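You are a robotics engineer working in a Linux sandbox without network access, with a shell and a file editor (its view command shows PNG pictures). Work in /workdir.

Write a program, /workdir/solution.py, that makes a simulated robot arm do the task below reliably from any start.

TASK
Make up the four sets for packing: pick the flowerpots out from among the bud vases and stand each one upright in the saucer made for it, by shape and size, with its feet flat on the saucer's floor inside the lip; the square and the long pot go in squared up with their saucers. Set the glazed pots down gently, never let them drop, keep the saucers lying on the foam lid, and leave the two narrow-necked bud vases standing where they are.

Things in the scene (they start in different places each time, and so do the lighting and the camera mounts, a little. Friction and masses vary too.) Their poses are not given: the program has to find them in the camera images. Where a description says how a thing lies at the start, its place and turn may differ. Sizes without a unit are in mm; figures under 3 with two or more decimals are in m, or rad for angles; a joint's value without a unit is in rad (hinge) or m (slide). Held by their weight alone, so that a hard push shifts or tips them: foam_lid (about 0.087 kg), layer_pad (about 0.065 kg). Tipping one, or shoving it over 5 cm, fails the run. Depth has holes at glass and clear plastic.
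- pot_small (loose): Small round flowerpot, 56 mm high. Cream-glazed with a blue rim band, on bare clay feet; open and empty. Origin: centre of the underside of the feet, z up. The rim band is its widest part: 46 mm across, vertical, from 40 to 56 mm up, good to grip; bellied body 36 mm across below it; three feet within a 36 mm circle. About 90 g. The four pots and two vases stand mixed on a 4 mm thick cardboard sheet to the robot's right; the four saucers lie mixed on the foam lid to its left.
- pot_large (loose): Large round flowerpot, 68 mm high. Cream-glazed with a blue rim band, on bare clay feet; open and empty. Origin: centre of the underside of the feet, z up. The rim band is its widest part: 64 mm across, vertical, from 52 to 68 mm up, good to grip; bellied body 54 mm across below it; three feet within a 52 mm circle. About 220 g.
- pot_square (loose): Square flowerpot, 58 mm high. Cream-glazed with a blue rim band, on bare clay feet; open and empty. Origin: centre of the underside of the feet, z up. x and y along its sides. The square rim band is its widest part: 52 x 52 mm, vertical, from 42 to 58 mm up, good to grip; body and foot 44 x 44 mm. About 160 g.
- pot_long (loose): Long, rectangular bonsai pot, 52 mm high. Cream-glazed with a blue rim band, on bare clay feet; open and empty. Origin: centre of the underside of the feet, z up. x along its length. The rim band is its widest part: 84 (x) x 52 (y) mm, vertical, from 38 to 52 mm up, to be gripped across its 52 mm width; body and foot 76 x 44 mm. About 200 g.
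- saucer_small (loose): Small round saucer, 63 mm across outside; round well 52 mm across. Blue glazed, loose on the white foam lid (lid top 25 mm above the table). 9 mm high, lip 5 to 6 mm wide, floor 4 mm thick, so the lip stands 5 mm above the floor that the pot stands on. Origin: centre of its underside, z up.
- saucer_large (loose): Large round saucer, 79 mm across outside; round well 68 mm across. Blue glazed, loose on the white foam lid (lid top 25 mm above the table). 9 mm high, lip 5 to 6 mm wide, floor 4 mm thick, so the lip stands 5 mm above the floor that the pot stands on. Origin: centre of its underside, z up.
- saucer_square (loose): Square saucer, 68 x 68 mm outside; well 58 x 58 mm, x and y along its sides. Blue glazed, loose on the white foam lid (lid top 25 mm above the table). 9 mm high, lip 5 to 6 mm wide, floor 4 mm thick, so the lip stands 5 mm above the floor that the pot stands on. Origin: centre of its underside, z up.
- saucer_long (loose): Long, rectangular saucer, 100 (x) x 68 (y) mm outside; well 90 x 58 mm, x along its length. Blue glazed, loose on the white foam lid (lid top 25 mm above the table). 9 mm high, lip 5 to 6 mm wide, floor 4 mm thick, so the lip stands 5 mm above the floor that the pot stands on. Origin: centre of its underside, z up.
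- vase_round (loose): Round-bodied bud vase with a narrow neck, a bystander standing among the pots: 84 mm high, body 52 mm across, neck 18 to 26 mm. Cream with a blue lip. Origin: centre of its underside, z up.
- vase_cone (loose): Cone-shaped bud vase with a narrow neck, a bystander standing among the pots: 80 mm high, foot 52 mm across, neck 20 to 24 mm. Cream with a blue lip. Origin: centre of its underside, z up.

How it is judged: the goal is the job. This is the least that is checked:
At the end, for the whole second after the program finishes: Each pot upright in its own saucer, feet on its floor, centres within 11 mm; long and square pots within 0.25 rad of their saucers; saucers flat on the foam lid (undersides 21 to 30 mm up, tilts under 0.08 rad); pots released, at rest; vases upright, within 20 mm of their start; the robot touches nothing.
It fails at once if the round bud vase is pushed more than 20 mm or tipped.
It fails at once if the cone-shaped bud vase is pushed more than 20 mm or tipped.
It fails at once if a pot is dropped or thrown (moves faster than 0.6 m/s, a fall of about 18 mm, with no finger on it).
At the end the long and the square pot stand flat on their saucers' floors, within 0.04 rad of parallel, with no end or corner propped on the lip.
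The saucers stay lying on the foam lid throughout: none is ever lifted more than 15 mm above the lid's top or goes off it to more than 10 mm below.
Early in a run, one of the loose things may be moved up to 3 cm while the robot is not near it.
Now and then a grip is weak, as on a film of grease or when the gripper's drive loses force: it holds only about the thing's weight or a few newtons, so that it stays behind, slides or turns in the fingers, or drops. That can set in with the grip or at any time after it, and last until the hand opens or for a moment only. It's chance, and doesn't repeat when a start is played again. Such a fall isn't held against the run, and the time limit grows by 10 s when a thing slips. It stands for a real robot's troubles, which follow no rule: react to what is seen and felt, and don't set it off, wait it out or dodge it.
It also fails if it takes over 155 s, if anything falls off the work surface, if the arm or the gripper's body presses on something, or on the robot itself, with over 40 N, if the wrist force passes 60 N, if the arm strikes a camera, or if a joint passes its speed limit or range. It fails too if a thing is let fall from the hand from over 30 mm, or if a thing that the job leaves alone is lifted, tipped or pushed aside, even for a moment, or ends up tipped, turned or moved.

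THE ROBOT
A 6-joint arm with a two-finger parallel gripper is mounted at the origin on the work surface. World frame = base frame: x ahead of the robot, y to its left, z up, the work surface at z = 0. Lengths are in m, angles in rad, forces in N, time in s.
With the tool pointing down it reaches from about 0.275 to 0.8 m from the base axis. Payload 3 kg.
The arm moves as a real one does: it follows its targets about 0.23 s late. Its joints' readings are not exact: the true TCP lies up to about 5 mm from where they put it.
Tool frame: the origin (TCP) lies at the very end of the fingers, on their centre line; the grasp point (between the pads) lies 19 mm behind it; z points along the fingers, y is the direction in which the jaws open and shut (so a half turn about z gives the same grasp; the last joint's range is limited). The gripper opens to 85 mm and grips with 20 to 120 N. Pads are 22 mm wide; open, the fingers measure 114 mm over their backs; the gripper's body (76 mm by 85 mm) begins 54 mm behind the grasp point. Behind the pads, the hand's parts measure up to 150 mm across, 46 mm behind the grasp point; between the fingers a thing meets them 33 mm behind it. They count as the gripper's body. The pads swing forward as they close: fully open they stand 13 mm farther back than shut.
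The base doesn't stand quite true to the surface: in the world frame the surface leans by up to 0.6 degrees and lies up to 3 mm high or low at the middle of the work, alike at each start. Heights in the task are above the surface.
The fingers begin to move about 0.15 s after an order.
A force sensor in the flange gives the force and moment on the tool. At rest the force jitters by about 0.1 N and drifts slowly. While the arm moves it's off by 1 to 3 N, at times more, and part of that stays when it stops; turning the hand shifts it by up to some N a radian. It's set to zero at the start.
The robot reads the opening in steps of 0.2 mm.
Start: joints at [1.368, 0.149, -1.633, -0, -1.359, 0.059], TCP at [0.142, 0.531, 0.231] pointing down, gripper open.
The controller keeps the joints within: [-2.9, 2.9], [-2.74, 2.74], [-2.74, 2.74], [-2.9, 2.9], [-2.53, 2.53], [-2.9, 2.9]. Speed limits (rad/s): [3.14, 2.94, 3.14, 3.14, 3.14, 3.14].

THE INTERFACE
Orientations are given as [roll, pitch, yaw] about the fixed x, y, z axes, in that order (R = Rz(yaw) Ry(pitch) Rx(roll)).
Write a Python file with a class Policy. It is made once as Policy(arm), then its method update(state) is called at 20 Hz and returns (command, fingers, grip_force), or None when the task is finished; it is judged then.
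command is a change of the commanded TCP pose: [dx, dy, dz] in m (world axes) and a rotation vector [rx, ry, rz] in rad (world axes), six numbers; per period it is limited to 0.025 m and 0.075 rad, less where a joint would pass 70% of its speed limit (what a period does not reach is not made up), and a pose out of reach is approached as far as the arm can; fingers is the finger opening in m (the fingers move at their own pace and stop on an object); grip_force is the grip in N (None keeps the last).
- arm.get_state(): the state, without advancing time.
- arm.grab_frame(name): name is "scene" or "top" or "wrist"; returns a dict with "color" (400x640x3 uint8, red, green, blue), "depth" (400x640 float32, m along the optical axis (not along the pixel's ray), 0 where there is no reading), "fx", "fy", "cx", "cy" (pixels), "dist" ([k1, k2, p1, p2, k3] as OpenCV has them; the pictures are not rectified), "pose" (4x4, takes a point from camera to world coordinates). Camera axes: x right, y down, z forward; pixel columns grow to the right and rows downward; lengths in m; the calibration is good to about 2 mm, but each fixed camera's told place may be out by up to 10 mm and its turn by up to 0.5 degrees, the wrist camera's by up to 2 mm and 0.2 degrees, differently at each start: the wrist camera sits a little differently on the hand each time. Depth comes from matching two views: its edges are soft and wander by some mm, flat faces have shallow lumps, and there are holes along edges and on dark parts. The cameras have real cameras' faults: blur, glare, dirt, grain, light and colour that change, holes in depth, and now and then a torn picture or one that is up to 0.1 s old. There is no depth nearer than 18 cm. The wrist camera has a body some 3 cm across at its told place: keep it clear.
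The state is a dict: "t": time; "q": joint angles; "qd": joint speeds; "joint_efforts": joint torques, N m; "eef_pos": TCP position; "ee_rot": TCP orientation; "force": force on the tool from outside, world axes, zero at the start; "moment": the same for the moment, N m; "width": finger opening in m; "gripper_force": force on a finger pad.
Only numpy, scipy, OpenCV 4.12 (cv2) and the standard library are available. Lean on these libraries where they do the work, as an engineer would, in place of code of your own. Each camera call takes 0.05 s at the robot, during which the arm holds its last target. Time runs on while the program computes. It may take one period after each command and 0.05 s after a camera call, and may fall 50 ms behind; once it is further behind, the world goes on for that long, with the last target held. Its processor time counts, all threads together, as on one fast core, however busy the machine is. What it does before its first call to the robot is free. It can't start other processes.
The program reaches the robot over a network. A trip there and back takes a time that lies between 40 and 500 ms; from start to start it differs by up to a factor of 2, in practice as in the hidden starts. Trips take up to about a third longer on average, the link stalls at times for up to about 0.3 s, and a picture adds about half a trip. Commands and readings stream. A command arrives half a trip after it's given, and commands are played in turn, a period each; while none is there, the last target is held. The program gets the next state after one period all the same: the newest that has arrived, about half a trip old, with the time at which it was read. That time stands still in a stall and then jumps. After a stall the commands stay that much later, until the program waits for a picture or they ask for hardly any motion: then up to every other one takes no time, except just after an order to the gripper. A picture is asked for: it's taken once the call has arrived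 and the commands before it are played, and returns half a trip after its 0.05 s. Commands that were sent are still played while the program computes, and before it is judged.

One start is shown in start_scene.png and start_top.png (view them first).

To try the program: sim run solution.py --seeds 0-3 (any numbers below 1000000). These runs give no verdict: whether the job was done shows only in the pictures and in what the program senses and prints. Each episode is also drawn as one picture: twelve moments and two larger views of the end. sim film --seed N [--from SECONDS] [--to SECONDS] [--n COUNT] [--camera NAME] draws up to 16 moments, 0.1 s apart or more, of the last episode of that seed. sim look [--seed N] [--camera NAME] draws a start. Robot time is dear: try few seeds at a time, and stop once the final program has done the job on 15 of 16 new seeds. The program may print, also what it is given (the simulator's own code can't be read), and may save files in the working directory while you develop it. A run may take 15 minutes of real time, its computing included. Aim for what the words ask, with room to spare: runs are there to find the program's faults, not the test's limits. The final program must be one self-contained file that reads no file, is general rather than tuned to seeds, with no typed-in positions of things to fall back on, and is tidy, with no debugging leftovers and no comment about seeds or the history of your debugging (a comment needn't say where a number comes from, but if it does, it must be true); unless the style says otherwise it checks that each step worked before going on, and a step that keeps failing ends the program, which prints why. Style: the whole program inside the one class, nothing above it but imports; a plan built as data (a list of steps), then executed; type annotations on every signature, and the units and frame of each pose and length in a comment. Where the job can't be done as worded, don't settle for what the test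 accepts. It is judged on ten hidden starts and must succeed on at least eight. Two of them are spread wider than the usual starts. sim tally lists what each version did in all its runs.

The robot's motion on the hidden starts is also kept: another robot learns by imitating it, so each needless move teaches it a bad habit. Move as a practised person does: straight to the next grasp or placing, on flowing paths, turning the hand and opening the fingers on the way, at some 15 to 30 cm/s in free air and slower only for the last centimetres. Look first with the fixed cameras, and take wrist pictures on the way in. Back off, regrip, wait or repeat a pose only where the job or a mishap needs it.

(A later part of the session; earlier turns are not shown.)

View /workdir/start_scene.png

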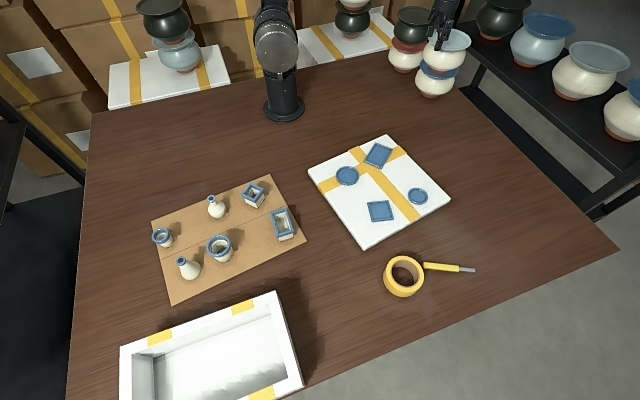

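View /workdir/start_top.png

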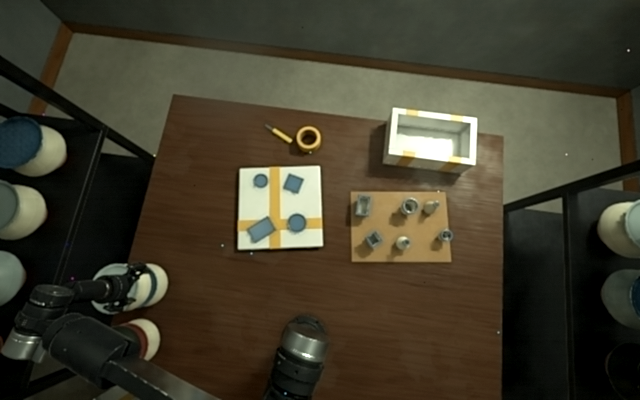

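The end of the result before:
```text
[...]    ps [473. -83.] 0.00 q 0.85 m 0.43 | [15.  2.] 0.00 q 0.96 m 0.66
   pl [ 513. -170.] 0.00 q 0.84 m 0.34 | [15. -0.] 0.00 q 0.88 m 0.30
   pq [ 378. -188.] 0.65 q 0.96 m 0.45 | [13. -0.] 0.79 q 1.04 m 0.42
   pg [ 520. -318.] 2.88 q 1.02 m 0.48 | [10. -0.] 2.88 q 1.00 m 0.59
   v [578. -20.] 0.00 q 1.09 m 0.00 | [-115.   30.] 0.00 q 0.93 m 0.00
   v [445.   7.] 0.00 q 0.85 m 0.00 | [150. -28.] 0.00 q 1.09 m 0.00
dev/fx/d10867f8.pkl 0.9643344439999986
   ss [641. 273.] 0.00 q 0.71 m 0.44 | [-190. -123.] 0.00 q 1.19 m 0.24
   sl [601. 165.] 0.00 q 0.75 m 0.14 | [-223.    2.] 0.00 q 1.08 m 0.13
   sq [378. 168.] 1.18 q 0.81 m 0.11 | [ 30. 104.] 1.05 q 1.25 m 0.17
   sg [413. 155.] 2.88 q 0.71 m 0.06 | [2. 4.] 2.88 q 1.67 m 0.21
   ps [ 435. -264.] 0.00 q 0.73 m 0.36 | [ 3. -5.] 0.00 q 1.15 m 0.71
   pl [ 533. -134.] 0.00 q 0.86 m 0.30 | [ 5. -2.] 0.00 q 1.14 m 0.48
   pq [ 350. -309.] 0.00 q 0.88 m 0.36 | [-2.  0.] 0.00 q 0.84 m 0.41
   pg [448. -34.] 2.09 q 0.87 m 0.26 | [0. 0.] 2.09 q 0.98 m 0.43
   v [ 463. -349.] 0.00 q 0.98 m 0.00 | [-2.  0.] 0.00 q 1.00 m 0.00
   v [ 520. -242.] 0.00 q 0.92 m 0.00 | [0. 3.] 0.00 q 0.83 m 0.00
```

```bash
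cd /workdir && cat > solution.py <<'E'
from dataclasses import dataclass, replace
from itertools import permutations
from typing import Any, Iterator, NamedTuple, Optional

import cv2
import numpy as np
from scipy import ndimage
from scipy.optimize import least_squares, linear_sum_assignment
from scipy.spatial.transform import Rotation


class Policy:
    """Stands four flowerpots in their saucers."""

    class Shape(NamedTuple):
        kind: str
        half_x: float
        half_y: float
        height: float
        wall: float
        symmetry: float

    @dataclass
    class Thing:
        shape: "Policy.Shape"
        xy: np.ndarray
        yaw: float
        base: float
        score: float = 0.0
        tilt: float = 0.0

    class Step(NamedTuple):
        action: str
        name: str = ""

    class Failure(Exception):
        pass

    SETS = ("small", "large", "square", "long")
    SHAPES = {
        "pot_small": Shape("pot", 0.023, 0.023, 0.056, 0.007, 0.0),
        "pot_large": Shape("pot", 0.032, 0.032, 0.068, 0.007, 0.0),
        "pot_square": Shape("pot", 0.026, 0.026, 0.058, 0.007, np.pi / 2),
        "pot_long": Shape("pot", 0.042, 0.026, 0.052, 0.007, np.pi),
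        "saucer_small": Shape("saucer", 0.0315, 0.0315, 0.009, 0.0055, 0.0),
        "saucer_large": Shape("saucer", 0.0395, 0.0395, 0.009, 0.0055, 0.0),
        "saucer_square": Shape("saucer", 0.034, 0.034, 0.009, 0.0055, np.pi / 2),
        "saucer_long": Shape("saucer", 0.050, 0.034, 0.009, 0.0055, np.pi),
        "vase_a": Shape("vase", 0.013, 0.013, 0.082, 0.013, 0.0),
        "vase_b": Shape("vase", 0.013, 0.013, 0.082, 0.013, 0.0),
    }
    SHEET_TOP = 0.004
    LID_TOP = 0.025
    SAUCER_FLOOR = 0.004
    CELL = 0.0025
    TEMPLATE_CELLS = 24

    PERIOD = 0.05
    SPEED = 0.27
    ACCELERATION = 0.7
    TURN_ARM = 0.25
    GRIP_FORCE = 30.0
    GRIP_DEPTH = 0.022
    FULL_OPENING = 0.085

    def __init__(self, arm: Any) -> None:
        self.arm = arm
        self.rng = np.random.default_rng(0)
        self.templates = {shape: self._make_templates(shape) for shape in self.SHAPES.values()}
        self.rays = {}
        self.things = {}
        self.state = {}
        self.pose = np.zeros(5)
        self.velocity = np.zeros(5)
        self.opening = self.FULL_OPENING
        self.program = self._execute()

    def update(self, state: dict) -> Optional[tuple]:
        if not self.state:
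            self.pose = np.array([*state["eef_pos"], state["ee_rot"][2], 0.0])
        self.state = state
        before = self.pose.copy()
        try:
            next(self.program)
        except StopIteration:
            return None
        turn = self._rotation(self.pose) * self._rotation(before).inv()
        return np.r_[self.pose[:3] - before[:3], turn.as_rotvec()], self.opening, self.GRIP_FORCE

    # ---- plan
    def _execute(self) -> Iterator[None]:
        self._look_from_afar()
        yield from self._survey()
        for name in self._best_order(list(self.SETS)):
            yield from self._pick(name)
            yield from self._place(name)
            yield from self._inspect(name)

    def _best_order(self, names: list) -> list:
        fixed = {n: t for n, t in self.things.items() if t.shape.kind == "vase"}
        tables = {}
        for name in names:
            for site in (self.things["pot_" + name], self._seated(name)):
                poses = self._grasps(site)
                others = {n: self._hull(self.things["pot_" + n] if site is self.things["pot_" + name] else self._seated(n))
                          for n in names if n != name}
                rest = np.vstack([self.fixtures] + [self._hull(t) for t in fixed.values()])
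                opening = self._approach_opening(site.shape)
                tables.setdefault(name, []).append(
                    (self._clearance(poses, opening, rest),
                     {n: self._clearance(poses, opening, h) for n, h in others.items()}))
        costs = {}
        for order in permutations(names):
            cost = 0.0
            for i, name in enumerate(order):
                for (rest, others), present in zip(tables[name], (order[i + 1:], order[:i])):
                    cost += self._squeeze(np.min([rest] + [others[n] for n in present], axis=0).max())
                a, b = self.things["pot_" + name], self._seated(name)
                standing = [self.things["pot_" + n] for n in order[i + 1:]] + [self._seated(n) for n in order[:i]]
                cost += 0.3 * sum(self._route_distance(t.xy[None], a.xy, b.xy)[0] < a.shape.half_x + t.shape.half_x + 0.015
                                  for t in standing)
            costs[order] = cost + np.linalg.norm(self.things["pot_" + order[0]].xy - self.pose[:2])
        return list(min(costs, key=costs.get))

    # ---- steps
    def _survey(self) -> Iterator[None]:
        pots = np.mean([self.things["pot_" + n].xy for n in self.SETS], axis=0)
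        lid = self.lid
        z = self.pose[2]
        over = np.array([*lid, z, self._azimuth(lid) + 0.5, 0.0])
        while np.linalg.norm(self.pose[:2] - lid) > 0.06:
            yield from self._advance(over)
        self._find_saucers()
        onward = np.array([*pots, z, self._azimuth(pots) + 0.5, 0.0])
        for _ in range(3):
            if all(self.things["saucer_" + n].score > 0.7 for n in self.SETS):
                return
            for _ in range(8):
                yield from self._advance(onward)
            self._find_saucers()

    def _pick(self, name: str) -> Iterator[None]:
        key = "pot_" + name
        pot = self.things[key]
        self.opening = self._approach_opening(pot.shape)
        goal = self._choose_grasp(pot, key)
        top = pot.base + pot.shape.height
        yield from self._fly(goal, cruise=max(top + 0.1, self._route_top(goal, 0.08, key) + 0.04), gate=top + 0.075, until=top + 0.06)
        for _ in range(3):
            old = self.things[key]
            cloud = self._cloud("wrist")
            new = self._refresh(cloud, [key] + self._near(pot.xy, 0.14, key))
            if key in new and np.linalg.norm(new[key].xy - old.xy) < 0.004:
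                break
        pot = self.things[key]
        goal = self._choose_grasp(pot, key)
        top = pot.base + pot.shape.height
        yield from self._fly(goal, cruise=self.pose[2], gate=top + 0.025, speed=0.15)
        while self.state["eef_pos"][2] - goal[2] > 0.007:
            yield
        self.opening = 0.0
        for _ in range(30):
            yield
            if self.state["gripper_force"] > 0.6 * self.GRIP_FORCE:
                break
        self.hang = self.state["eef_pos"][2] - pot.base
        print("grip", name, self.state["width"], self.state["gripper_force"], self.hang)

    def _place(self, name: str) -> Iterator[None]:
        key = "saucer_" + name
        pot = self.things["pot_" + name]
        seat = self._seated(name)
        goal = self._choose_grasp(seat, "pot_" + name)
        goal[2] = seat.base + self.hang
        cruise = max(goal[2] + 0.06, self._route_top(goal, pot.shape.half_x + 0.025, "pot_" + name) + self.hang + 0.025)
        yield from self._fly(goal, cruise=cruise, gate=goal[2] + 0.045, until=goal[2] + 0.04)
        for _ in range(3):
            old = self.things[key]
            cloud = self._cloud("wrist")
            new = self._refresh(cloud, [key])
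            if key in new and np.linalg.norm(new[key].xy - old.xy) < 0.004:
                break
        seat = self._seated(name)
        goal = self._choose_grasp(seat, "pot_" + name)
        goal[2] = seat.base + self.hang + 0.004
        yield from self._fly(goal, cruise=self.pose[2], gate=goal[2] + 0.015, speed=0.1)
        forces = []
        for _ in range(40):
            forces.append(self.state["force"][2])
            if len(forces) > 3 and forces[-1] - np.median(forces[:4]) > 4:
                break
            self.pose[2] = max(self.pose[2] - (0.001 if self.pose[2] > goal[2] - 0.005 else 0.0002), goal[2] - 0.01)
            yield
        print("touch", name, self.state["eef_pos"][2] - goal[2] + 0.004, self.pose[2] - goal[2] + 0.004, np.round(forces, 1))
        self.opening = self._approach_opening(pot.shape)
        while self.state["width"] < 2 * pot.shape.half_y + 0.004:
            yield
        self.things["pot_" + name] = seat

    def _inspect(self, name: str) -> Iterator[None]:
        pot = self.things["pot_" + name]
        goal = self.pose.copy()
        goal[2] = pot.base + pot.shape.height + 0.1
        while self.pose[2] < goal[2] - 0.015:
            yield from self._advance(goal)
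        cloud = self._cloud("wrist")
        saucer = self.things["saucer_" + name]
        new = self._refresh(cloud, ["pot_" + name, "saucer_" + name])
        print("inspect", name, saucer.xy, saucer.yaw, [(k, t.xy, t.yaw, t.base, t.tilt, t.score) for k, t in new.items()])

    # ---- motion
    @staticmethod
    def _rotation(pose: np.ndarray) -> Rotation:
        return Rotation.from_euler("xyz", [np.pi, pose[4], pose[3]])

    @staticmethod
    def _azimuth(xy: np.ndarray) -> float:
        return float(np.arctan2(xy[1], xy[0]))

    def _span(self, move: np.ndarray) -> float:
        return max(np.hypot(move[0], move[1]), self.TURN_ARM * np.hypot(move[3], move[4]))

    def _advance(self, goal: np.ndarray, speed: float = SPEED) -> Iterator[None]:
        kick = self.ACCELERATION * self.PERIOD
        for axes in (np.array([1, 1, 0, 1, 1]), np.array([0, 0, 1, 0, 0])):
            gap = (goal - self.pose) * axes
            distance = max(self._span(gap), abs(gap[2]), 1e-9)
            braking = np.sqrt(kick ** 2 / 4 + 2 * self.ACCELERATION * distance) - kick / 2
            change = gap / distance * min(speed, braking, distance / self.PERIOD) - self.velocity * axes
            self.velocity += change * min(1.0, 1.3 * kick / max(self._span(change), abs(change[2]), 1e-9))
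        self.pose += self.velocity * self.PERIOD
        yield

    def _fly(self, goal: np.ndarray, cruise: float, gate: float, until: float = -1.0, speed: float = SPEED) -> Iterator[None]:
        risen = False
        while True:
            across = self._span(goal - self.pose)
            if across < 1e-4 and (self.pose[2] <= until or abs(self.pose[2] - goal[2]) < 1e-4):
                break
            aim = goal.copy()
            risen = risen or self.pose[2] > cruise - 0.03
            if across > 0.04:
                aim[2] = cruise
            elif across > 0.003:
                aim[2] = gate
            if not risen and across > 0.04:
                aim[[0, 1, 3, 4]] = self.pose[[0, 1, 3, 4]]
            yield from self._advance(aim, speed)
        if self.pose[2] > until:
            self.velocity[:] = 0

    # ---- geometry
    def _seated(self, name: str) -> Thing:
        saucer = self.things["saucer_" + name]
        return replace(saucer, shape=self.SHAPES["pot_" + name], base=saucer.base + self.SAUCER_FLOOR)

    def _near(self, xy: np.ndarray, radius: float, but: str) -> list:
        return [n for n, t in self.things.items() if n != but and t.shape.kind != "saucer" and np.linalg.norm(t.xy - xy) < radius]

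    def _approach_opening(self, shape: Shape) -> float:
        return min(2 * shape.half_y + 0.020, self.FULL_OPENING)

    def _pad_setback(self, opening: float) -> float:
        return 0.013 * (opening / self.FULL_OPENING) ** 2

    def _grasps(self, pot: Thing) -> np.ndarray:
        step = pot.shape.symmetry or np.pi / 18
        yaws = (pot.yaw if pot.shape.symmetry else self.pose[3]) + step * np.arange(-40, 41)
        yaws = yaws[abs(yaws - self._azimuth(pot.xy)) < 2.2]
        z = pot.base + pot.shape.height - self.GRIP_DEPTH - self._pad_setback(2 * pot.shape.half_y)
        return np.array([[*pot.xy, z, yaw, 0.0] for yaw in yaws])

    def _obstacles(self, but: str) -> np.ndarray:
        return np.vstack([self.fixtures] + [self._hull(t) for n, t in self.things.items() if n != but and t.shape.kind != "saucer"])

    @staticmethod
    def _squeeze(clearance: np.ndarray) -> np.ndarray:
        return (np.maximum(0.018 - clearance, 0) / 0.007) ** 2

    def _choose_grasp(self, pot: Thing, key: str) -> np.ndarray:
        poses = self._grasps(pot)
        clearance = self._clearance(poses, self._approach_opening(pot.shape), self._obstacles(key))
        twist = poses[:, 3] - self._azimuth(pot.xy)
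        cost = (self._squeeze(clearance) + 0.5 * abs(poses[:, 3] - self.pose[3])
                + 0.5 * abs(twist - self.pose[3] + self._azimuth(self.pose)) + 0.2 * twist ** 2)
        print("grasp", key, poses[cost.argmin()].round(4), "clearance", clearance[cost.argmin()].round(4))
        return poses[cost.argmin()]

    def _hull(self, thing: Thing) -> np.ndarray:
        angles = np.linspace(0, 2 * np.pi, 40, endpoint=False)
        ring = np.c_[np.cos(angles), np.sin(angles)]
        shape = thing.shape
        if shape.symmetry:
            ring /= abs(ring).max(axis=1, keepdims=True)
        levels = [(shape.half_x, shape.half_y, shape.height + 0.002)]
        if shape.kind == "vase":
            levels += [(0.026, 0.026, 0.040), (0.019, 0.019, 0.055)]
        local = np.vstack([np.c_[ring * (x, y), np.full(len(ring), z)] for x, y, z in levels])
        return Rotation.from_euler("z", thing.yaw).apply(local) + [*thing.xy, thing.base]

    def _clearance(self, poses: np.ndarray, opening: float, points: np.ndarray) -> np.ndarray:
        points = points[np.linalg.norm(points[:, :2] - poses[0, :2], axis=1) < 0.14]
        offset = points[None] - poses[:, None, :3]
        cos, sin = np.cos(poses[:, 3:4]), np.sin(poses[:, 3:4])
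        x = abs(offset[..., 0] * cos + offset[..., 1] * sin)
        y = abs(offset[..., 1] * cos - offset[..., 0] * sin)
        up = offset[..., 2]
        half_x = np.interp(up, [0.025, 0.040, 0.060, 0.068], [0.013, 0.020, 0.020, 0.038])
        half_y = np.interp(up, [0.030, 0.060], [opening / 2 + 0.0145, opening / 4 + 0.054])
        outside = np.maximum(np.maximum(x - half_x, y - half_y), -2 * up)
        return outside.min(axis=1, initial=0.1)

    @staticmethod
    def _route_distance(points: np.ndarray, start: np.ndarray, end: np.ndarray) -> np.ndarray:
        line = end - start
        share = np.clip((points - start) @ line / max(line @ line, 1e-9), 0, 1)
        return np.linalg.norm(points - start - share[:, None] * line, axis=1)

    def _route_top(self, goal: np.ndarray, radius: float, but: str) -> float:
        points = self._obstacles(but)
        return points[self._route_distance(points[:, :2], self.pose[:2], goal[:2]) < radius, 2].max(initial=0.0)

    # ---- perception
    @staticmethod
    def _outline_distance(shape: Shape, offset: np.ndarray, yaw: float) -> np.ndarray:
        if not shape.symmetry:
            return np.hypot(offset[..., 0], offset[..., 1]) - shape.half_x
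        cos, sin = np.cos(yaw), np.sin(yaw)
        return np.maximum(abs(offset @ [cos, sin]) - shape.half_x, abs(offset @ [-sin, cos]) - shape.half_y)

    def _make_templates(self, shape: Shape) -> dict:
        n = self.TEMPLATE_CELLS + 4
        grid = np.moveaxis(np.mgrid[-n:n + 1, -n:n + 1], 0, -1) * self.CELL
        templates = {}
        for yaw in np.arange(0, shape.symmetry or 0.01, np.pi / 24):
            off = abs(self._outline_distance(shape, grid, yaw) + shape.wall / 2) - shape.wall / 2
            rim, beside = off < 0, (off > 0.003) & (off < 0.009)
            templates[yaw] = (rim / rim.sum() - beside / beside.sum()).astype(np.float32) / 2
        return templates

    def _cloud(self, camera: str) -> np.ndarray:
        frame = self.arm.grab_frame(camera)
        stride = 2 if camera == "wrist" else 1
        depth = frame["depth"][::stride, ::stride]
        if camera not in self.rays:
            rows, columns = np.indices(depth.shape) * stride
            matrix = np.array([[frame["fx"], 0, frame["cx"]], [0, frame["fy"], frame["cy"]], [0, 0, 1]])
            pixels = np.dstack([columns, rows]).reshape(-1, 1, 2).astype(np.float32)
            flat = cv2.undistortPoints(pixels, matrix, np.asarray(frame["dist"], float)).reshape(*depth.shape, 2)
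            self.rays[camera] = np.dstack([flat, np.ones_like(depth)])
        points = (self.rays[camera] * depth[..., None])[depth > 0]
        return points @ frame["pose"][:3, :3].T + frame["pose"][:3, 3]

    def _plane(self, points: np.ndarray, tolerance: float, max_slope: float = 0.035) -> np.ndarray:
        points = points[self.rng.integers(len(points), size=1200)]
        design = np.c_[points[:, :2], np.ones(len(points))]
        triples = self.rng.integers(len(points), size=(80, 3))
        planes = (np.linalg.pinv(design[triples]) @ points[triples, 2:])[..., 0]
        support = (abs(planes @ design.T - points[:, 2]) < tolerance).sum(axis=1)
        plane = planes[np.argmax(support * (np.hypot(planes[:, 0], planes[:, 1]) < max_slope))]
        for _ in range(3):
            on = abs(design @ plane - points[:, 2]) < tolerance
            plane = np.linalg.lstsq(design[on], points[on, 2], rcond=None)[0]
        return plane

    @staticmethod
    def _heights(points: np.ndarray, plane: np.ndarray) -> np.ndarray:
        return points[:, 2] - points[:, :2] @ plane[:2] - plane[2]

    def _match(self, shape: Shape, xy: np.ndarray, on_rim: np.ndarray) -> tuple:
        corner = xy.min(axis=0) - 0.02
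        cells = np.round((xy - corner) / self.CELL).astype(int)
        evidence = np.zeros(cells.max(axis=0) + 9, np.float32)
        evidence[tuple(cells.T)] = -1
        evidence[tuple(cells[on_rim].T)] = 1
        scores = np.array([cv2.filter2D(evidence, -1, t, borderType=cv2.BORDER_CONSTANT) for t in self.templates[shape].values()])
        places = corner + np.moveaxis(np.indices(evidence.shape), 0, -1).reshape(-1, 2) * self.CELL
        return places, np.array(list(self.templates[shape]))[scores.argmax(axis=0).ravel()], scores.max(axis=0).ravel()

    def _fit(self, cloud: np.ndarray, guess: Thing, search: float) -> Optional[Thing]:
        shape = guess.shape
        points = cloud[abs(cloud[:, :2] - guess.xy).max(axis=1) < search + shape.half_x + 0.03]
        ground = points[abs(points[:, 2] - guess.base + 0.002) < 0.012]
        if len(ground) < 200:
            return None
        plane = self._plane(ground, 0.001)
        height = self._heights(points, plane)
        if shape.kind == "saucer":
            points, height = points[height < 0.012], height[height < 0.012]
            on_rim = height > 0.0063
        else:
            on_rim = abs(height - shape.height - 0.002) < 0.009
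        places, yaws, scores = self._match(shape, points[:, :2], on_rim)
        best = np.argmax(scores * (np.linalg.norm(places - guess.xy, axis=1) < search))
        xy, yaw = places[best], yaws[best]
        rim = points[on_rim]
        rim = rim[abs(self._outline_distance(shape, rim[:, :2] - xy, yaw) + shape.wall / 2) < shape.wall / 2 + 0.005]
        if scores[best] < 0.2 or len(rim) < 40:
            return None
        top = plane + [0, 0, shape.height]
        if shape.kind != "saucer":
            top = self._plane(rim, 0.001, 0.25) + [0, 0, 0.0005]
            rim = rim[self._heights(rim, top) > -0.003]
        if shape.kind != "vase":
            def misfit(pose: np.ndarray) -> np.ndarray:
                return (self._outline_distance(shape, rim[:, :2] - xy - pose[:2] / 1000, yaw + pose[2] / 30) + shape.wall / 2) * 1000

            pose = least_squares(misfit, np.zeros(3), loss="soft_l1", f_scale=2.0, ftol=1e-4, max_nfev=12).x
            xy, yaw = xy + pose[:2] / 1000, yaw + pose[2] / 30 * bool(shape.symmetry)
        return self.Thing(shape, xy, yaw, top @ [*xy, 1] - shape.height, float(scores[best]), float(np.linalg.norm(top[:2] - plane[:2])))

    def _refresh(self, cloud: np.ndarray, names: list) -> dict:
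        found = {}
        for name in names:
            thing = self._fit(cloud, self.things[name], 0.05)
            if thing is not None and (thing.score > 0.5 or name == names[0] or thing.shape.kind == "saucer"):
                found[name] = thing
        self.things.update(found)
        return found

    def _find_saucers(self) -> None:
        cloud = self._cloud("wrist")
        for name in self.SETS:
            key = "saucer_" + name
            old = self.things.setdefault(key, self.Thing(self.SHAPES[key], self.lid, 0.0, self.LID_TOP))
            if old.score < 0.7:
                new = self._fit(cloud, self.Thing(self.SHAPES[key], self.lid, 0.0, self.LID_TOP), 0.2)
                if new is not None and new.score > old.score:
                    self.things[key] = new

    def _look_from_afar(self) -> None:
        views = [self._read_table(self._cloud(camera)) for camera in ("scene", "top")]
        _, self.things, self.lid, self.fixtures = max(views, key=lambda v: v[0])

    def _read_table(self, cloud: np.ndarray) -> tuple:
        reach = np.hypot(cloud[:, 0], cloud[:, 1])
        cloud = cloud[(reach > 0.2) & (reach < 0.95) & (cloud[:, 0] > 0.1) & (abs(cloud[:, 2] - 0.08) < 0.12)]
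        cloud[:, 2] = self._heights(cloud, self._plane(cloud[cloud[:, 2] < 0.04], 0.0025))
        corner = cloud[:, :2].min(axis=0)
        cells = tuple(np.round((cloud[:, :2] - corner) / 0.008).astype(int).T)
        top = np.full(np.max(cells, axis=1) + 1, -1.0)
        np.maximum.at(top, cells, cloud[:, 2])
        labels, _ = ndimage.label(ndimage.binary_opening(abs(top - self.LID_TOP - 0.003) < 0.010, iterations=2))
        lid = ndimage.binary_fill_holes(labels == np.bincount(labels.ravel(), minlength=2)[1:].argmax() + 1)
        tall = top > 0.105
        fixtures = np.c_[corner + np.argwhere(tall) * 0.008, top[tall]]
        cloud = cloud[~ndimage.binary_dilation(tall | lid, iterations=2)[cells]]
        raised = cloud[(cloud[:, 2] > 0.05) & (np.hypot(cloud[:, 0], cloud[:, 1]) < 0.82), :2]
        low, high = np.percentile(raised, [0.5, 99.5], axis=0)
        cloud = cloud[np.all((cloud[:, :2] > low - 0.02) & (cloud[:, :2] < high + 0.02), axis=1)]
        names = [n for n, s in self.SHAPES.items() if s.kind != "saucer"]
        maps = [self._match(self.SHAPES[n], cloud[:, :2], abs(cloud[:, 2] - self.SHAPES[n].height) < 0.011) for n in names]
        places = maps[0][0]
        best = np.max([m[2] for m in maps], axis=0)
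        sites = []
        for _ in range(len(names) + 2):
            distance = np.linalg.norm(places - places[best.argmax()], axis=1)
            best[distance < 0.05] = -1
            sites.append(np.flatnonzero(distance < 0.015))
        table = np.array([[m[2][s].max() for s in sites] for m in maps])
        things = {}
        for row, column in zip(*linear_sum_assignment(table, maximize=True)):
            cell = sites[column][maps[row][2][sites[column]].argmax()]
            things[names[row]] = self.Thing(self.SHAPES[names[row]], places[cell], maps[row][1][cell], self.SHEET_TOP, table[row, column])
        self.table = table
        return min(t.score for t in things.values()), things, corner + np.argwhere(lid).mean(axis=0) * 0.008, fixtures
E
cat > dev/t1.py <<'E'
import sys;sys.path.insert(0,'/workdir')
from u import *
import time
from solution import Policy
class A:
    def grab_frame(s,n): return s.d[n]
for p in sorted(glob.glob('dev/fx/*.pkl')):
    a=A();a.d=pickle.load(open(p,'rb'));P=Policy(a);r=[]
    for c in('scene','top'):
        t=time.process_time();r.append(P._read_table(P._cloud(c)));dt=time.process_time()-t
    print(p,'%.2f'%dt,r[0][2].round(3),r[1][2].round(3),len(r[0][3]))
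    print('   ',*['%s %.2f %.2f d%d'%(k[4:7],t.score,r[1][1][k].score,1000*np.linalg.norm(t.xy-r[1][1][k].xy)) for k,t in r[0][1].items()],sep=' | ')
fr,log=pickle.load(open('dev/p1_22858.pkl','rb'))
a.d={f['name']:f for f in fr};P=Policy(a);P._look_from_afar()
for f in fr[2:]:
    a.d['wrist']=f;t=time.process_time();c=P._cloud('wrist');print(f['tag'],time.process_time()-t)
    for k,s in P.SHAPES.items():
        t=time.process_time()
        r=P._fit(c,P.Thing(s,P.lid,0,.025),.2) if s.kind=='saucer' else P._fit(c,P.things[k],.05)
        if r: print('   ',k,(r.xy*1000).round(1),'%.3f base %.1f sc %.2f tilt %.3f  t %.3f'%(r.yaw,r.base*1000,r.score,r.tilt,time.process_time()-t))
E
OMP_NUM_THREADS=1 python3 dev/t1.py
```

```text
dev/fx/0.pkl 0.27 [0.469 0.285] [0.473 0.283] 337
    | sma 0.22 0.18 d3 | lar 0.29 0.11 d5 | squ 0.26 0.22 d3 | lon 0.28 0.24 d5 | _a 0.47 0.27 d10 | _b 0.42 0.35 d10
dev/fx/49b7dfaa.pkl 0.53 [0.459 0.287] [0.457 0.292] 349
    | sma 0.28 0.21 d2 | lar 0.23 0.18 d2 | squ 0.26 0.17 d1 | lon 0.53 0.20 d4 | _a 0.38 0.29 d5 | _b 0.46 0.21 d5
dev/fx/4f585b86.pkl 0.16 [0.468 0.355] [0.467 0.348] 358
    | sma 0.37 0.14 d11 | lar 0.23 0.15 d13 | squ 0.37 0.19 d11 | lon 0.37 0.20 d11 | _a 0.42 0.28 d11 | _b 0.33 0.32 d9
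dev/fx/501cda5e.pkl 0.33 [0.492 0.253] [0.483 0.249] 364
    | sma 0.24 0.22 d10 | lar 0.20 0.14 d8 | squ 0.26 0.21 d8 | lon 0.37 0.18 d2 | _a 0.52 0.30 d150 | _b 0.52 0.21 d132
dev/fx/573a21cd.pkl 0.16 [0.519 0.156] [0.508 0.155] 342
    | sma 0.23 0.23 d14 | lar 0.34 0.11 d11 | squ 0.46 0.14 d10 | lon 0.39 0.20 d13 | _a 0.49 0.34 d202 | _b 0.36 0.27 d186
dev/fx/5d36701b.pkl 0.12 [0.506 0.359] [0.498 0.36 ] 356
    | sma 0.31 0.23 d4 | lar 0.19 0.14 d6 | squ 0.25 0.25 d5 | lon 0.22 0.23 d6 | _a 0.41 0.29 d136 | _b 0.44 0.25 d139
dev/fx/6833eee1.pkl 0.40 [0.453 0.304] [0.451 0.308] 332
    | sma 0.25 0.19 d10 | lar 0.22 0.14 d7 | squ 0.27 0.21 d7 | lon 0.37 0.21 d7 | _a 0.39 0.30 d10 | _b 0.36 0.28 d10
dev/fx/8eedef89.pkl 0.32 [0.464 0.325] [0.45  0.338] 319
    | sma 0.39 0.17 d12 | lar 0.28 0.17 d16 | squ 0.26 0.23 d18 | lon 0.37 0.21 d13 | _a 0.52 0.31 d194 | _b 0.43 0.24 d185
dev/fx/ba09c7ff.pkl 0.26 [0.494 0.247] [0.505 0.243] 356
    | sma 0.28 0.21 d10 | lar 0.34 0.15 d14 | squ 0.42 0.20 d12 | lon 0.42 0.21 d12 | _a 0.39 0.30 d275 | _b 0.38 0.32 d273
dev/fx/c220d05b.pkl 0.49 [0.516 0.307] [0.514 0.301] 337
    | sma 0.30 0.19 d11 | lar 0.19 0.13 d6 | squ 0.32 0.21 d8 | lon 0.39 0.23 d6 | _a 0.54 0.23 d261 | _b 0.45 0.32 d275
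dev/fx/d05b2808.pkl 0.28 [0.454 0.31 ] [0.469 0.312] 363
    | sma 0.26 0.21 d17 | lar 0.27 0.12 d11 | squ 0.27 0.22 d13 | lon 0.37 0.22 d11 | _a 0.47 0.29 d117 | _b 0.32 0.26 d156
dev/fx/d10867f8.pkl 0.40 [0.517 0.249] [0.517 0.253] 355
    | sma 0.22 0.22 d0 | lar 0.24 0.14 d6 | squ 0.23 0.24 d1 | lon 0.25 0.23 d3 | _a 0.43 0.25 d6 | _b 0.41 0.25 d3
move 0.00754553700000038
    saucer_small [488.1 383.3] 0.000 base 24.1 sc 0.77 tilt 0.000  t 0.014
    saucer_large [582.7 298.4] 0.000 base 23.7 sc 0.59 tilt 0.000  t 0.015
    saucer_square [355.5 248.7] 0.366 base 23.6 sc 0.84 tilt 0.000  t 0.035
    saucer_long [520.9 167.5] 0.117 base 23.3 sc 0.79 tilt 0.000  t 0.066
arr 0.002344998000000764
    saucer_small [487.3 382.1] 0.000 base 24.5 sc 0.84 tilt 0.000  t 0.016
    saucer_large [582.4 297.2] 0.000 base 24.6 sc 0.63 tilt 0.000  t 0.015
    saucer_square [354.8 247.5] 0.360 base 24.1 sc 0.76 tilt 0.000  t 0.042
    saucer_long [520.8 166.4] 0.120 base 23.9 sc 0.81 tilt 0.000  t 0.072
still 0.0022266249999995935
    saucer_small [487.4 381.3] 0.000 base 24.8 sc 0.83 tilt 0.000  t 0.016
    saucer_large [582.2 296.7] 0.000 base 24.7 sc 0.64 tilt 0.000  t 0.015
    saucer_square [354.6 247.3] 0.370 base 24.3 sc 0.75 tilt 0.000  t 0.040
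    saucer_long [520.8 165.9] 0.119 base 24.2 sc 0.85 tilt 0.000  t 0.067
still 0.0020461509999991634
    saucer_small [487.  380.8] 0.000 base 25.2 sc 0.93 tilt 0.000  t 0.014
    saucer_large [581.2 295.6] 0.000 base 25.2 sc 0.80 tilt 0.000  t 0.015
    saucer_square [505.  163.6] 0.119 base 24.7 sc 0.74 tilt 0.000  t 0.032
    saucer_long [520.2 165.4] 0.119 base 24.7 sc 0.94 tilt 0.000  t 0.055
move 0.002216090000000115
    pot_long [ 461.4 -199. ] 1.749 base 4.9 sc 0.24 tilt 0.009  t 0.032
    saucer_small [538.4 173. ] 0.000 base 26.1 sc 0.20 tilt 0.000  t 0.012
    saucer_large [504.7 164. ] 0.000 base 25.9 sc 0.29 tilt 0.000  t 0.011
    saucer_square [503.  162.6] 0.119 base 25.9 sc 0.67 tilt 0.000  t 0.026
    saucer_long [518.1 164.4] 0.121 base 25.9 sc 0.93 tilt 0.000  t 0.046
move 0.0022055599999992737
    pot_small [ 573.6 -181.7] 0.000 base 6.3 sc 0.33 tilt 0.162  t 0.009
    pot_large [ 503.8 -412.4] 0.000 base 6.7 sc 0.52 tilt 0.065  t 0.009
    pot_square [ 405.  -415.9] 0.910 base 7.4 sc 0.54 tilt 0.006  t 0.018
    pot_long [ 457.7 -201.8] 1.747 base 6.7 sc 0.81 tilt 0.003  t 0.033
    vase_a [ 543.8 -322.6] 0.000 base 6.4 sc 0.76 tilt 0.023  t 0.009
arr 0.0027888179999990825
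    pot_small [ 571.6 -181.4] 0.000 base 3.4 sc 0.32 tilt 0.064  t 0.014
    pot_large [ 502.8 -413.5] 0.000 base 8.3 sc 0.86 tilt 0.004  t 0.014
    pot_square [ 404.4 -416.6] 0.914 base 7.7 sc 0.79 tilt 0.003  t 0.020
    pot_long [ 456.7 -202.4] 1.743 base 6.9 sc 0.59 tilt 0.002  t 0.035
    vase_a [ 543.8 -322.7] 0.000 base 6.7 sc 0.89 tilt 0.023  t 0.007
still 0.0021500739999993357
    pot_small [ 571.1 -181.6] 0.000 base 2.8 sc 0.31 tilt 0.068  t 0.009
    pot_large [ 502.6 -413.5] 0.000 base 8.6 sc 0.87 tilt 0.006  t 0.011
    pot_square [ 404.  -416.7] 0.920 base 7.9 sc 0.78 tilt 0.008  t 0.020
    pot_long [ 456.3 -202.4] 1.748 base 6.9 sc 0.57 tilt 0.008  t 0.037
    vase_a [ 541.3 -322.7] 0.000 base 6.7 sc 0.78 tilt 0.024  t 0.008
still 0.002100361000000106
    pot_small [ 572.  -181.7] 0.000 base 1.4 sc 0.21 tilt 0.061  t 0.011
    pot_large [ 502.3 -413.8] 0.000 base 8.6 sc 0.88 tilt 0.012  t 0.011
    pot_square [ 403.8 -416.7] 0.922 base 8.0 sc 0.79 tilt 0.006  t 0.021
    pot_long [ 456.3 -202.9] 1.749 base 7.6 sc 0.42 tilt 0.020  t 0.035
    vase_a [ 541.3 -322.7] 0.000 base 6.8 sc 0.78 tilt 0.042  t 0.007
```

```bash
cd /workdir && cat > dev/t2.py <<'E'
import sys;sys.path.insert(0,'/workdir')
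from u import *
from solution import Policy
np.set_printoptions(precision=2,suppress=True,linewidth=200)
class A:
    def grab_frame(s,n): return s.d[n]
a=A()
fr,log=pickle.load(open('dev/p1_22858.pkl','rb'))
a.d={f['name']:f for f in fr};P=Policy(a)
for c in('scene','top'):
    r=P._read_table(P._cloud(c));print(P.table);print([(k,t.xy) for k,t in r[1].items()])
E
python3 dev/t2.py
```

```text
[[0.28 0.3  0.19 0.19 0.05 0.16 0.14 0.09]
 [0.05 0.08 0.33 0.05 0.06 0.09 0.06 0.02]
 [0.16 0.23 0.24 0.1  0.19 0.25 0.15 0.05]
 [0.09 0.11 0.14 0.05 0.27 0.14 0.18 0.05]
 [0.43 0.4  0.23 0.29 0.16 0.26 0.01 0.15]
 [0.43 0.4  0.23 0.29 0.16 0.26 0.01 0.15]]
[('pot_small', array([ 0.56, -0.2 ])), ('pot_large', array([ 0.5 , -0.42])), ('pot_square', array([ 0.4 , -0.41])), ('pot_long', array([ 0.45, -0.2 ])), ('vase_a', array([ 0.54, -0.32])), ('vase_b', array([ 0.36, -0.28]))]
[[0.15 0.04 0.22 0.15 0.2  0.1  0.1  0.06]
 [0.06 0.06 0.04 0.11 0.06 0.11 0.06 0.02]
 [0.11 0.12 0.13 0.21 0.08 0.16 0.09 0.04]
 [0.06 0.26 0.07 0.12 0.06 0.1  0.12 0.07]
 [0.26 0.08 0.24 0.15 0.1  0.19 0.09 0.11]
 [0.26 0.08 0.24 0.15 0.1  0.19 0.09 0.11]]
[('pot_small', array([ 0.37, -0.28])), ('pot_large', array([ 0.5 , -0.42])), ('pot_square', array([ 0.4 , -0.42])), ('pot_long', array([ 0.46, -0.2 ])), ('vase_a', array([ 0.55, -0.32])), ('vase_b', array([ 0.57, -0.2 ]))]
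```

```bash
cd /workdir && python3 - <<'E'
s=open('solution.py').read()
s=s.replace("(rim / rim.sum() - beside / beside.sum()).astype(np.float32) / 2","(rim / rim.sum() * (1 - self.W) - beside / beside.sum() * self.W).astype(np.float32)")
s=s.replace("    CELL = 0.0025\n","    CELL = 0.0025\n    W = 0.2\n    TOL = 0.011\n    OFF = 0.0\n")
s=s.replace("abs(cloud[:, 2] - self.SHAPES[n].height) < 0.011","abs(cloud[:, 2] - self.SHAPES[n].height - self.OFF) < self.TOL")
s=s.replace('0.013, 0.013, 0.082, 0.013','0.013, 0.013, 0.082, 0.014')
open('solution.py','w').write(s)
E
cat > dev/t2.py <<'E'
import sys;sys.path.insert(0,'/workdir')
from u import *
from solution import Policy
from scipy.optimize import linear_sum_assignment as L
np.set_printoptions(precision=2,suppress=True,linewidth=200)
class A:
    def grab_frame(s,n): return s.d[n]
a=A()
fr,log=pickle.load(open('dev/p1_22858.pkl','rb'))
D=[{f['name']:f for f in fr}]+[pickle.load(open(p,'rb')) for p in sorted(glob.glob('dev/fx/*.pkl'))]
for W,TOL,OFF in [(0,.011,0),(.2,.011,0),(.3,.011,0),(.2,.013,-.003),(.2,.008,0),(.2,.016,-.005)]:
    Policy.W=W;Policy.TOL=TOL;Policy.OFF=OFF;M=[];dis=0;mins=[]
    for a.d in D:
        P=Policy(a);m=[];R=[]
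        for c in('scene','top'):
            r=P._read_table(P._cloud(c));t=P.table;i,j=L(-t);g=[];R.append(r[1]);mins.append(r[0])
            for k in range(4):
                u=t.copy();u[k,j[k]]=-9;ii,jj=L(-u);g.append(t[i,j].sum()-u[ii,jj].sum())
            m.append(min(g))
        M.append(m);dis+=any(np.linalg.norm(R[0][k].xy-R[1][k].xy)>.03 for k in R[0] if 'pot' in k)
    print(W,TOL,OFF,'dis',dis,'minscore',min(mins[::2]),min(mins[1::2]));print(np.array(M).T)
E
OMP_NUM_THREADS=1 python3 dev/t2.py
```

```text
0 0.011 0 dis 13 minscore -0.004901961 -0.04411765
[[0.04 0.01 0.02 0.07 0.03 0.   0.   0.02 0.11 0.12 0.05 0.01 0.04]
 [0.09 0.05 0.01 0.03 0.05 0.   0.   0.02 0.   0.01 0.   0.   0.03]]
0.2 0.011 0 dis 8 minscore 0.099763356 -0.035260316
[[0.   0.04 0.01 0.11 0.08 0.04 0.08 0.04 0.13 0.23 0.1  0.06 0.01]
 [0.05 0.01 0.04 0.04 0.   0.02 0.06 0.01 0.01 0.02 0.01 0.03 0.06]]
0.3 0.011 0 dis 1 minscore 0.13003719 0.020723462
[[0.03 0.05 0.04 0.13 0.13 0.08 0.12 0.06 0.12 0.23 0.13 0.09 0.  ]
 [0.03 0.05 0.07 0.   0.03 0.01 0.07 0.   0.03 0.04 0.06 0.02 0.07]]
0.2 0.013 -0.003 dis 0 minscore 0.16345504 0.11158192
[[0.   0.05 0.03 0.12 0.18 0.1  0.14 0.1  0.07 0.17 0.12 0.04 0.03]
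 [0.11 0.14 0.11 0.03 0.14 0.05 0.15 0.08 0.03 0.12 0.14 0.12 0.16]]
0.2 0.008 0 dis 13 minscore -0.06348885 -0.048275866
[[0.   0.07 0.08 0.11 0.04 0.1  0.07 0.01 0.15 0.19 0.02 0.12 0.  ]
 [0.01 0.03 0.02 0.04 0.02 0.   0.02 0.03 0.   0.   0.01 0.   0.03]]
0.2 0.016 -0.005 dis 0 minscore 0.2232152 0.14455572
[[0.07 0.03 0.04 0.13 0.22 0.19 0.15 0.15 0.11 0.17 0.17 0.09 0.06]
 [0.12 0.14 0.12 0.05 0.16 0.07 0.18 0.1  0.05 0.08 0.16 0.11 0.15]]
```

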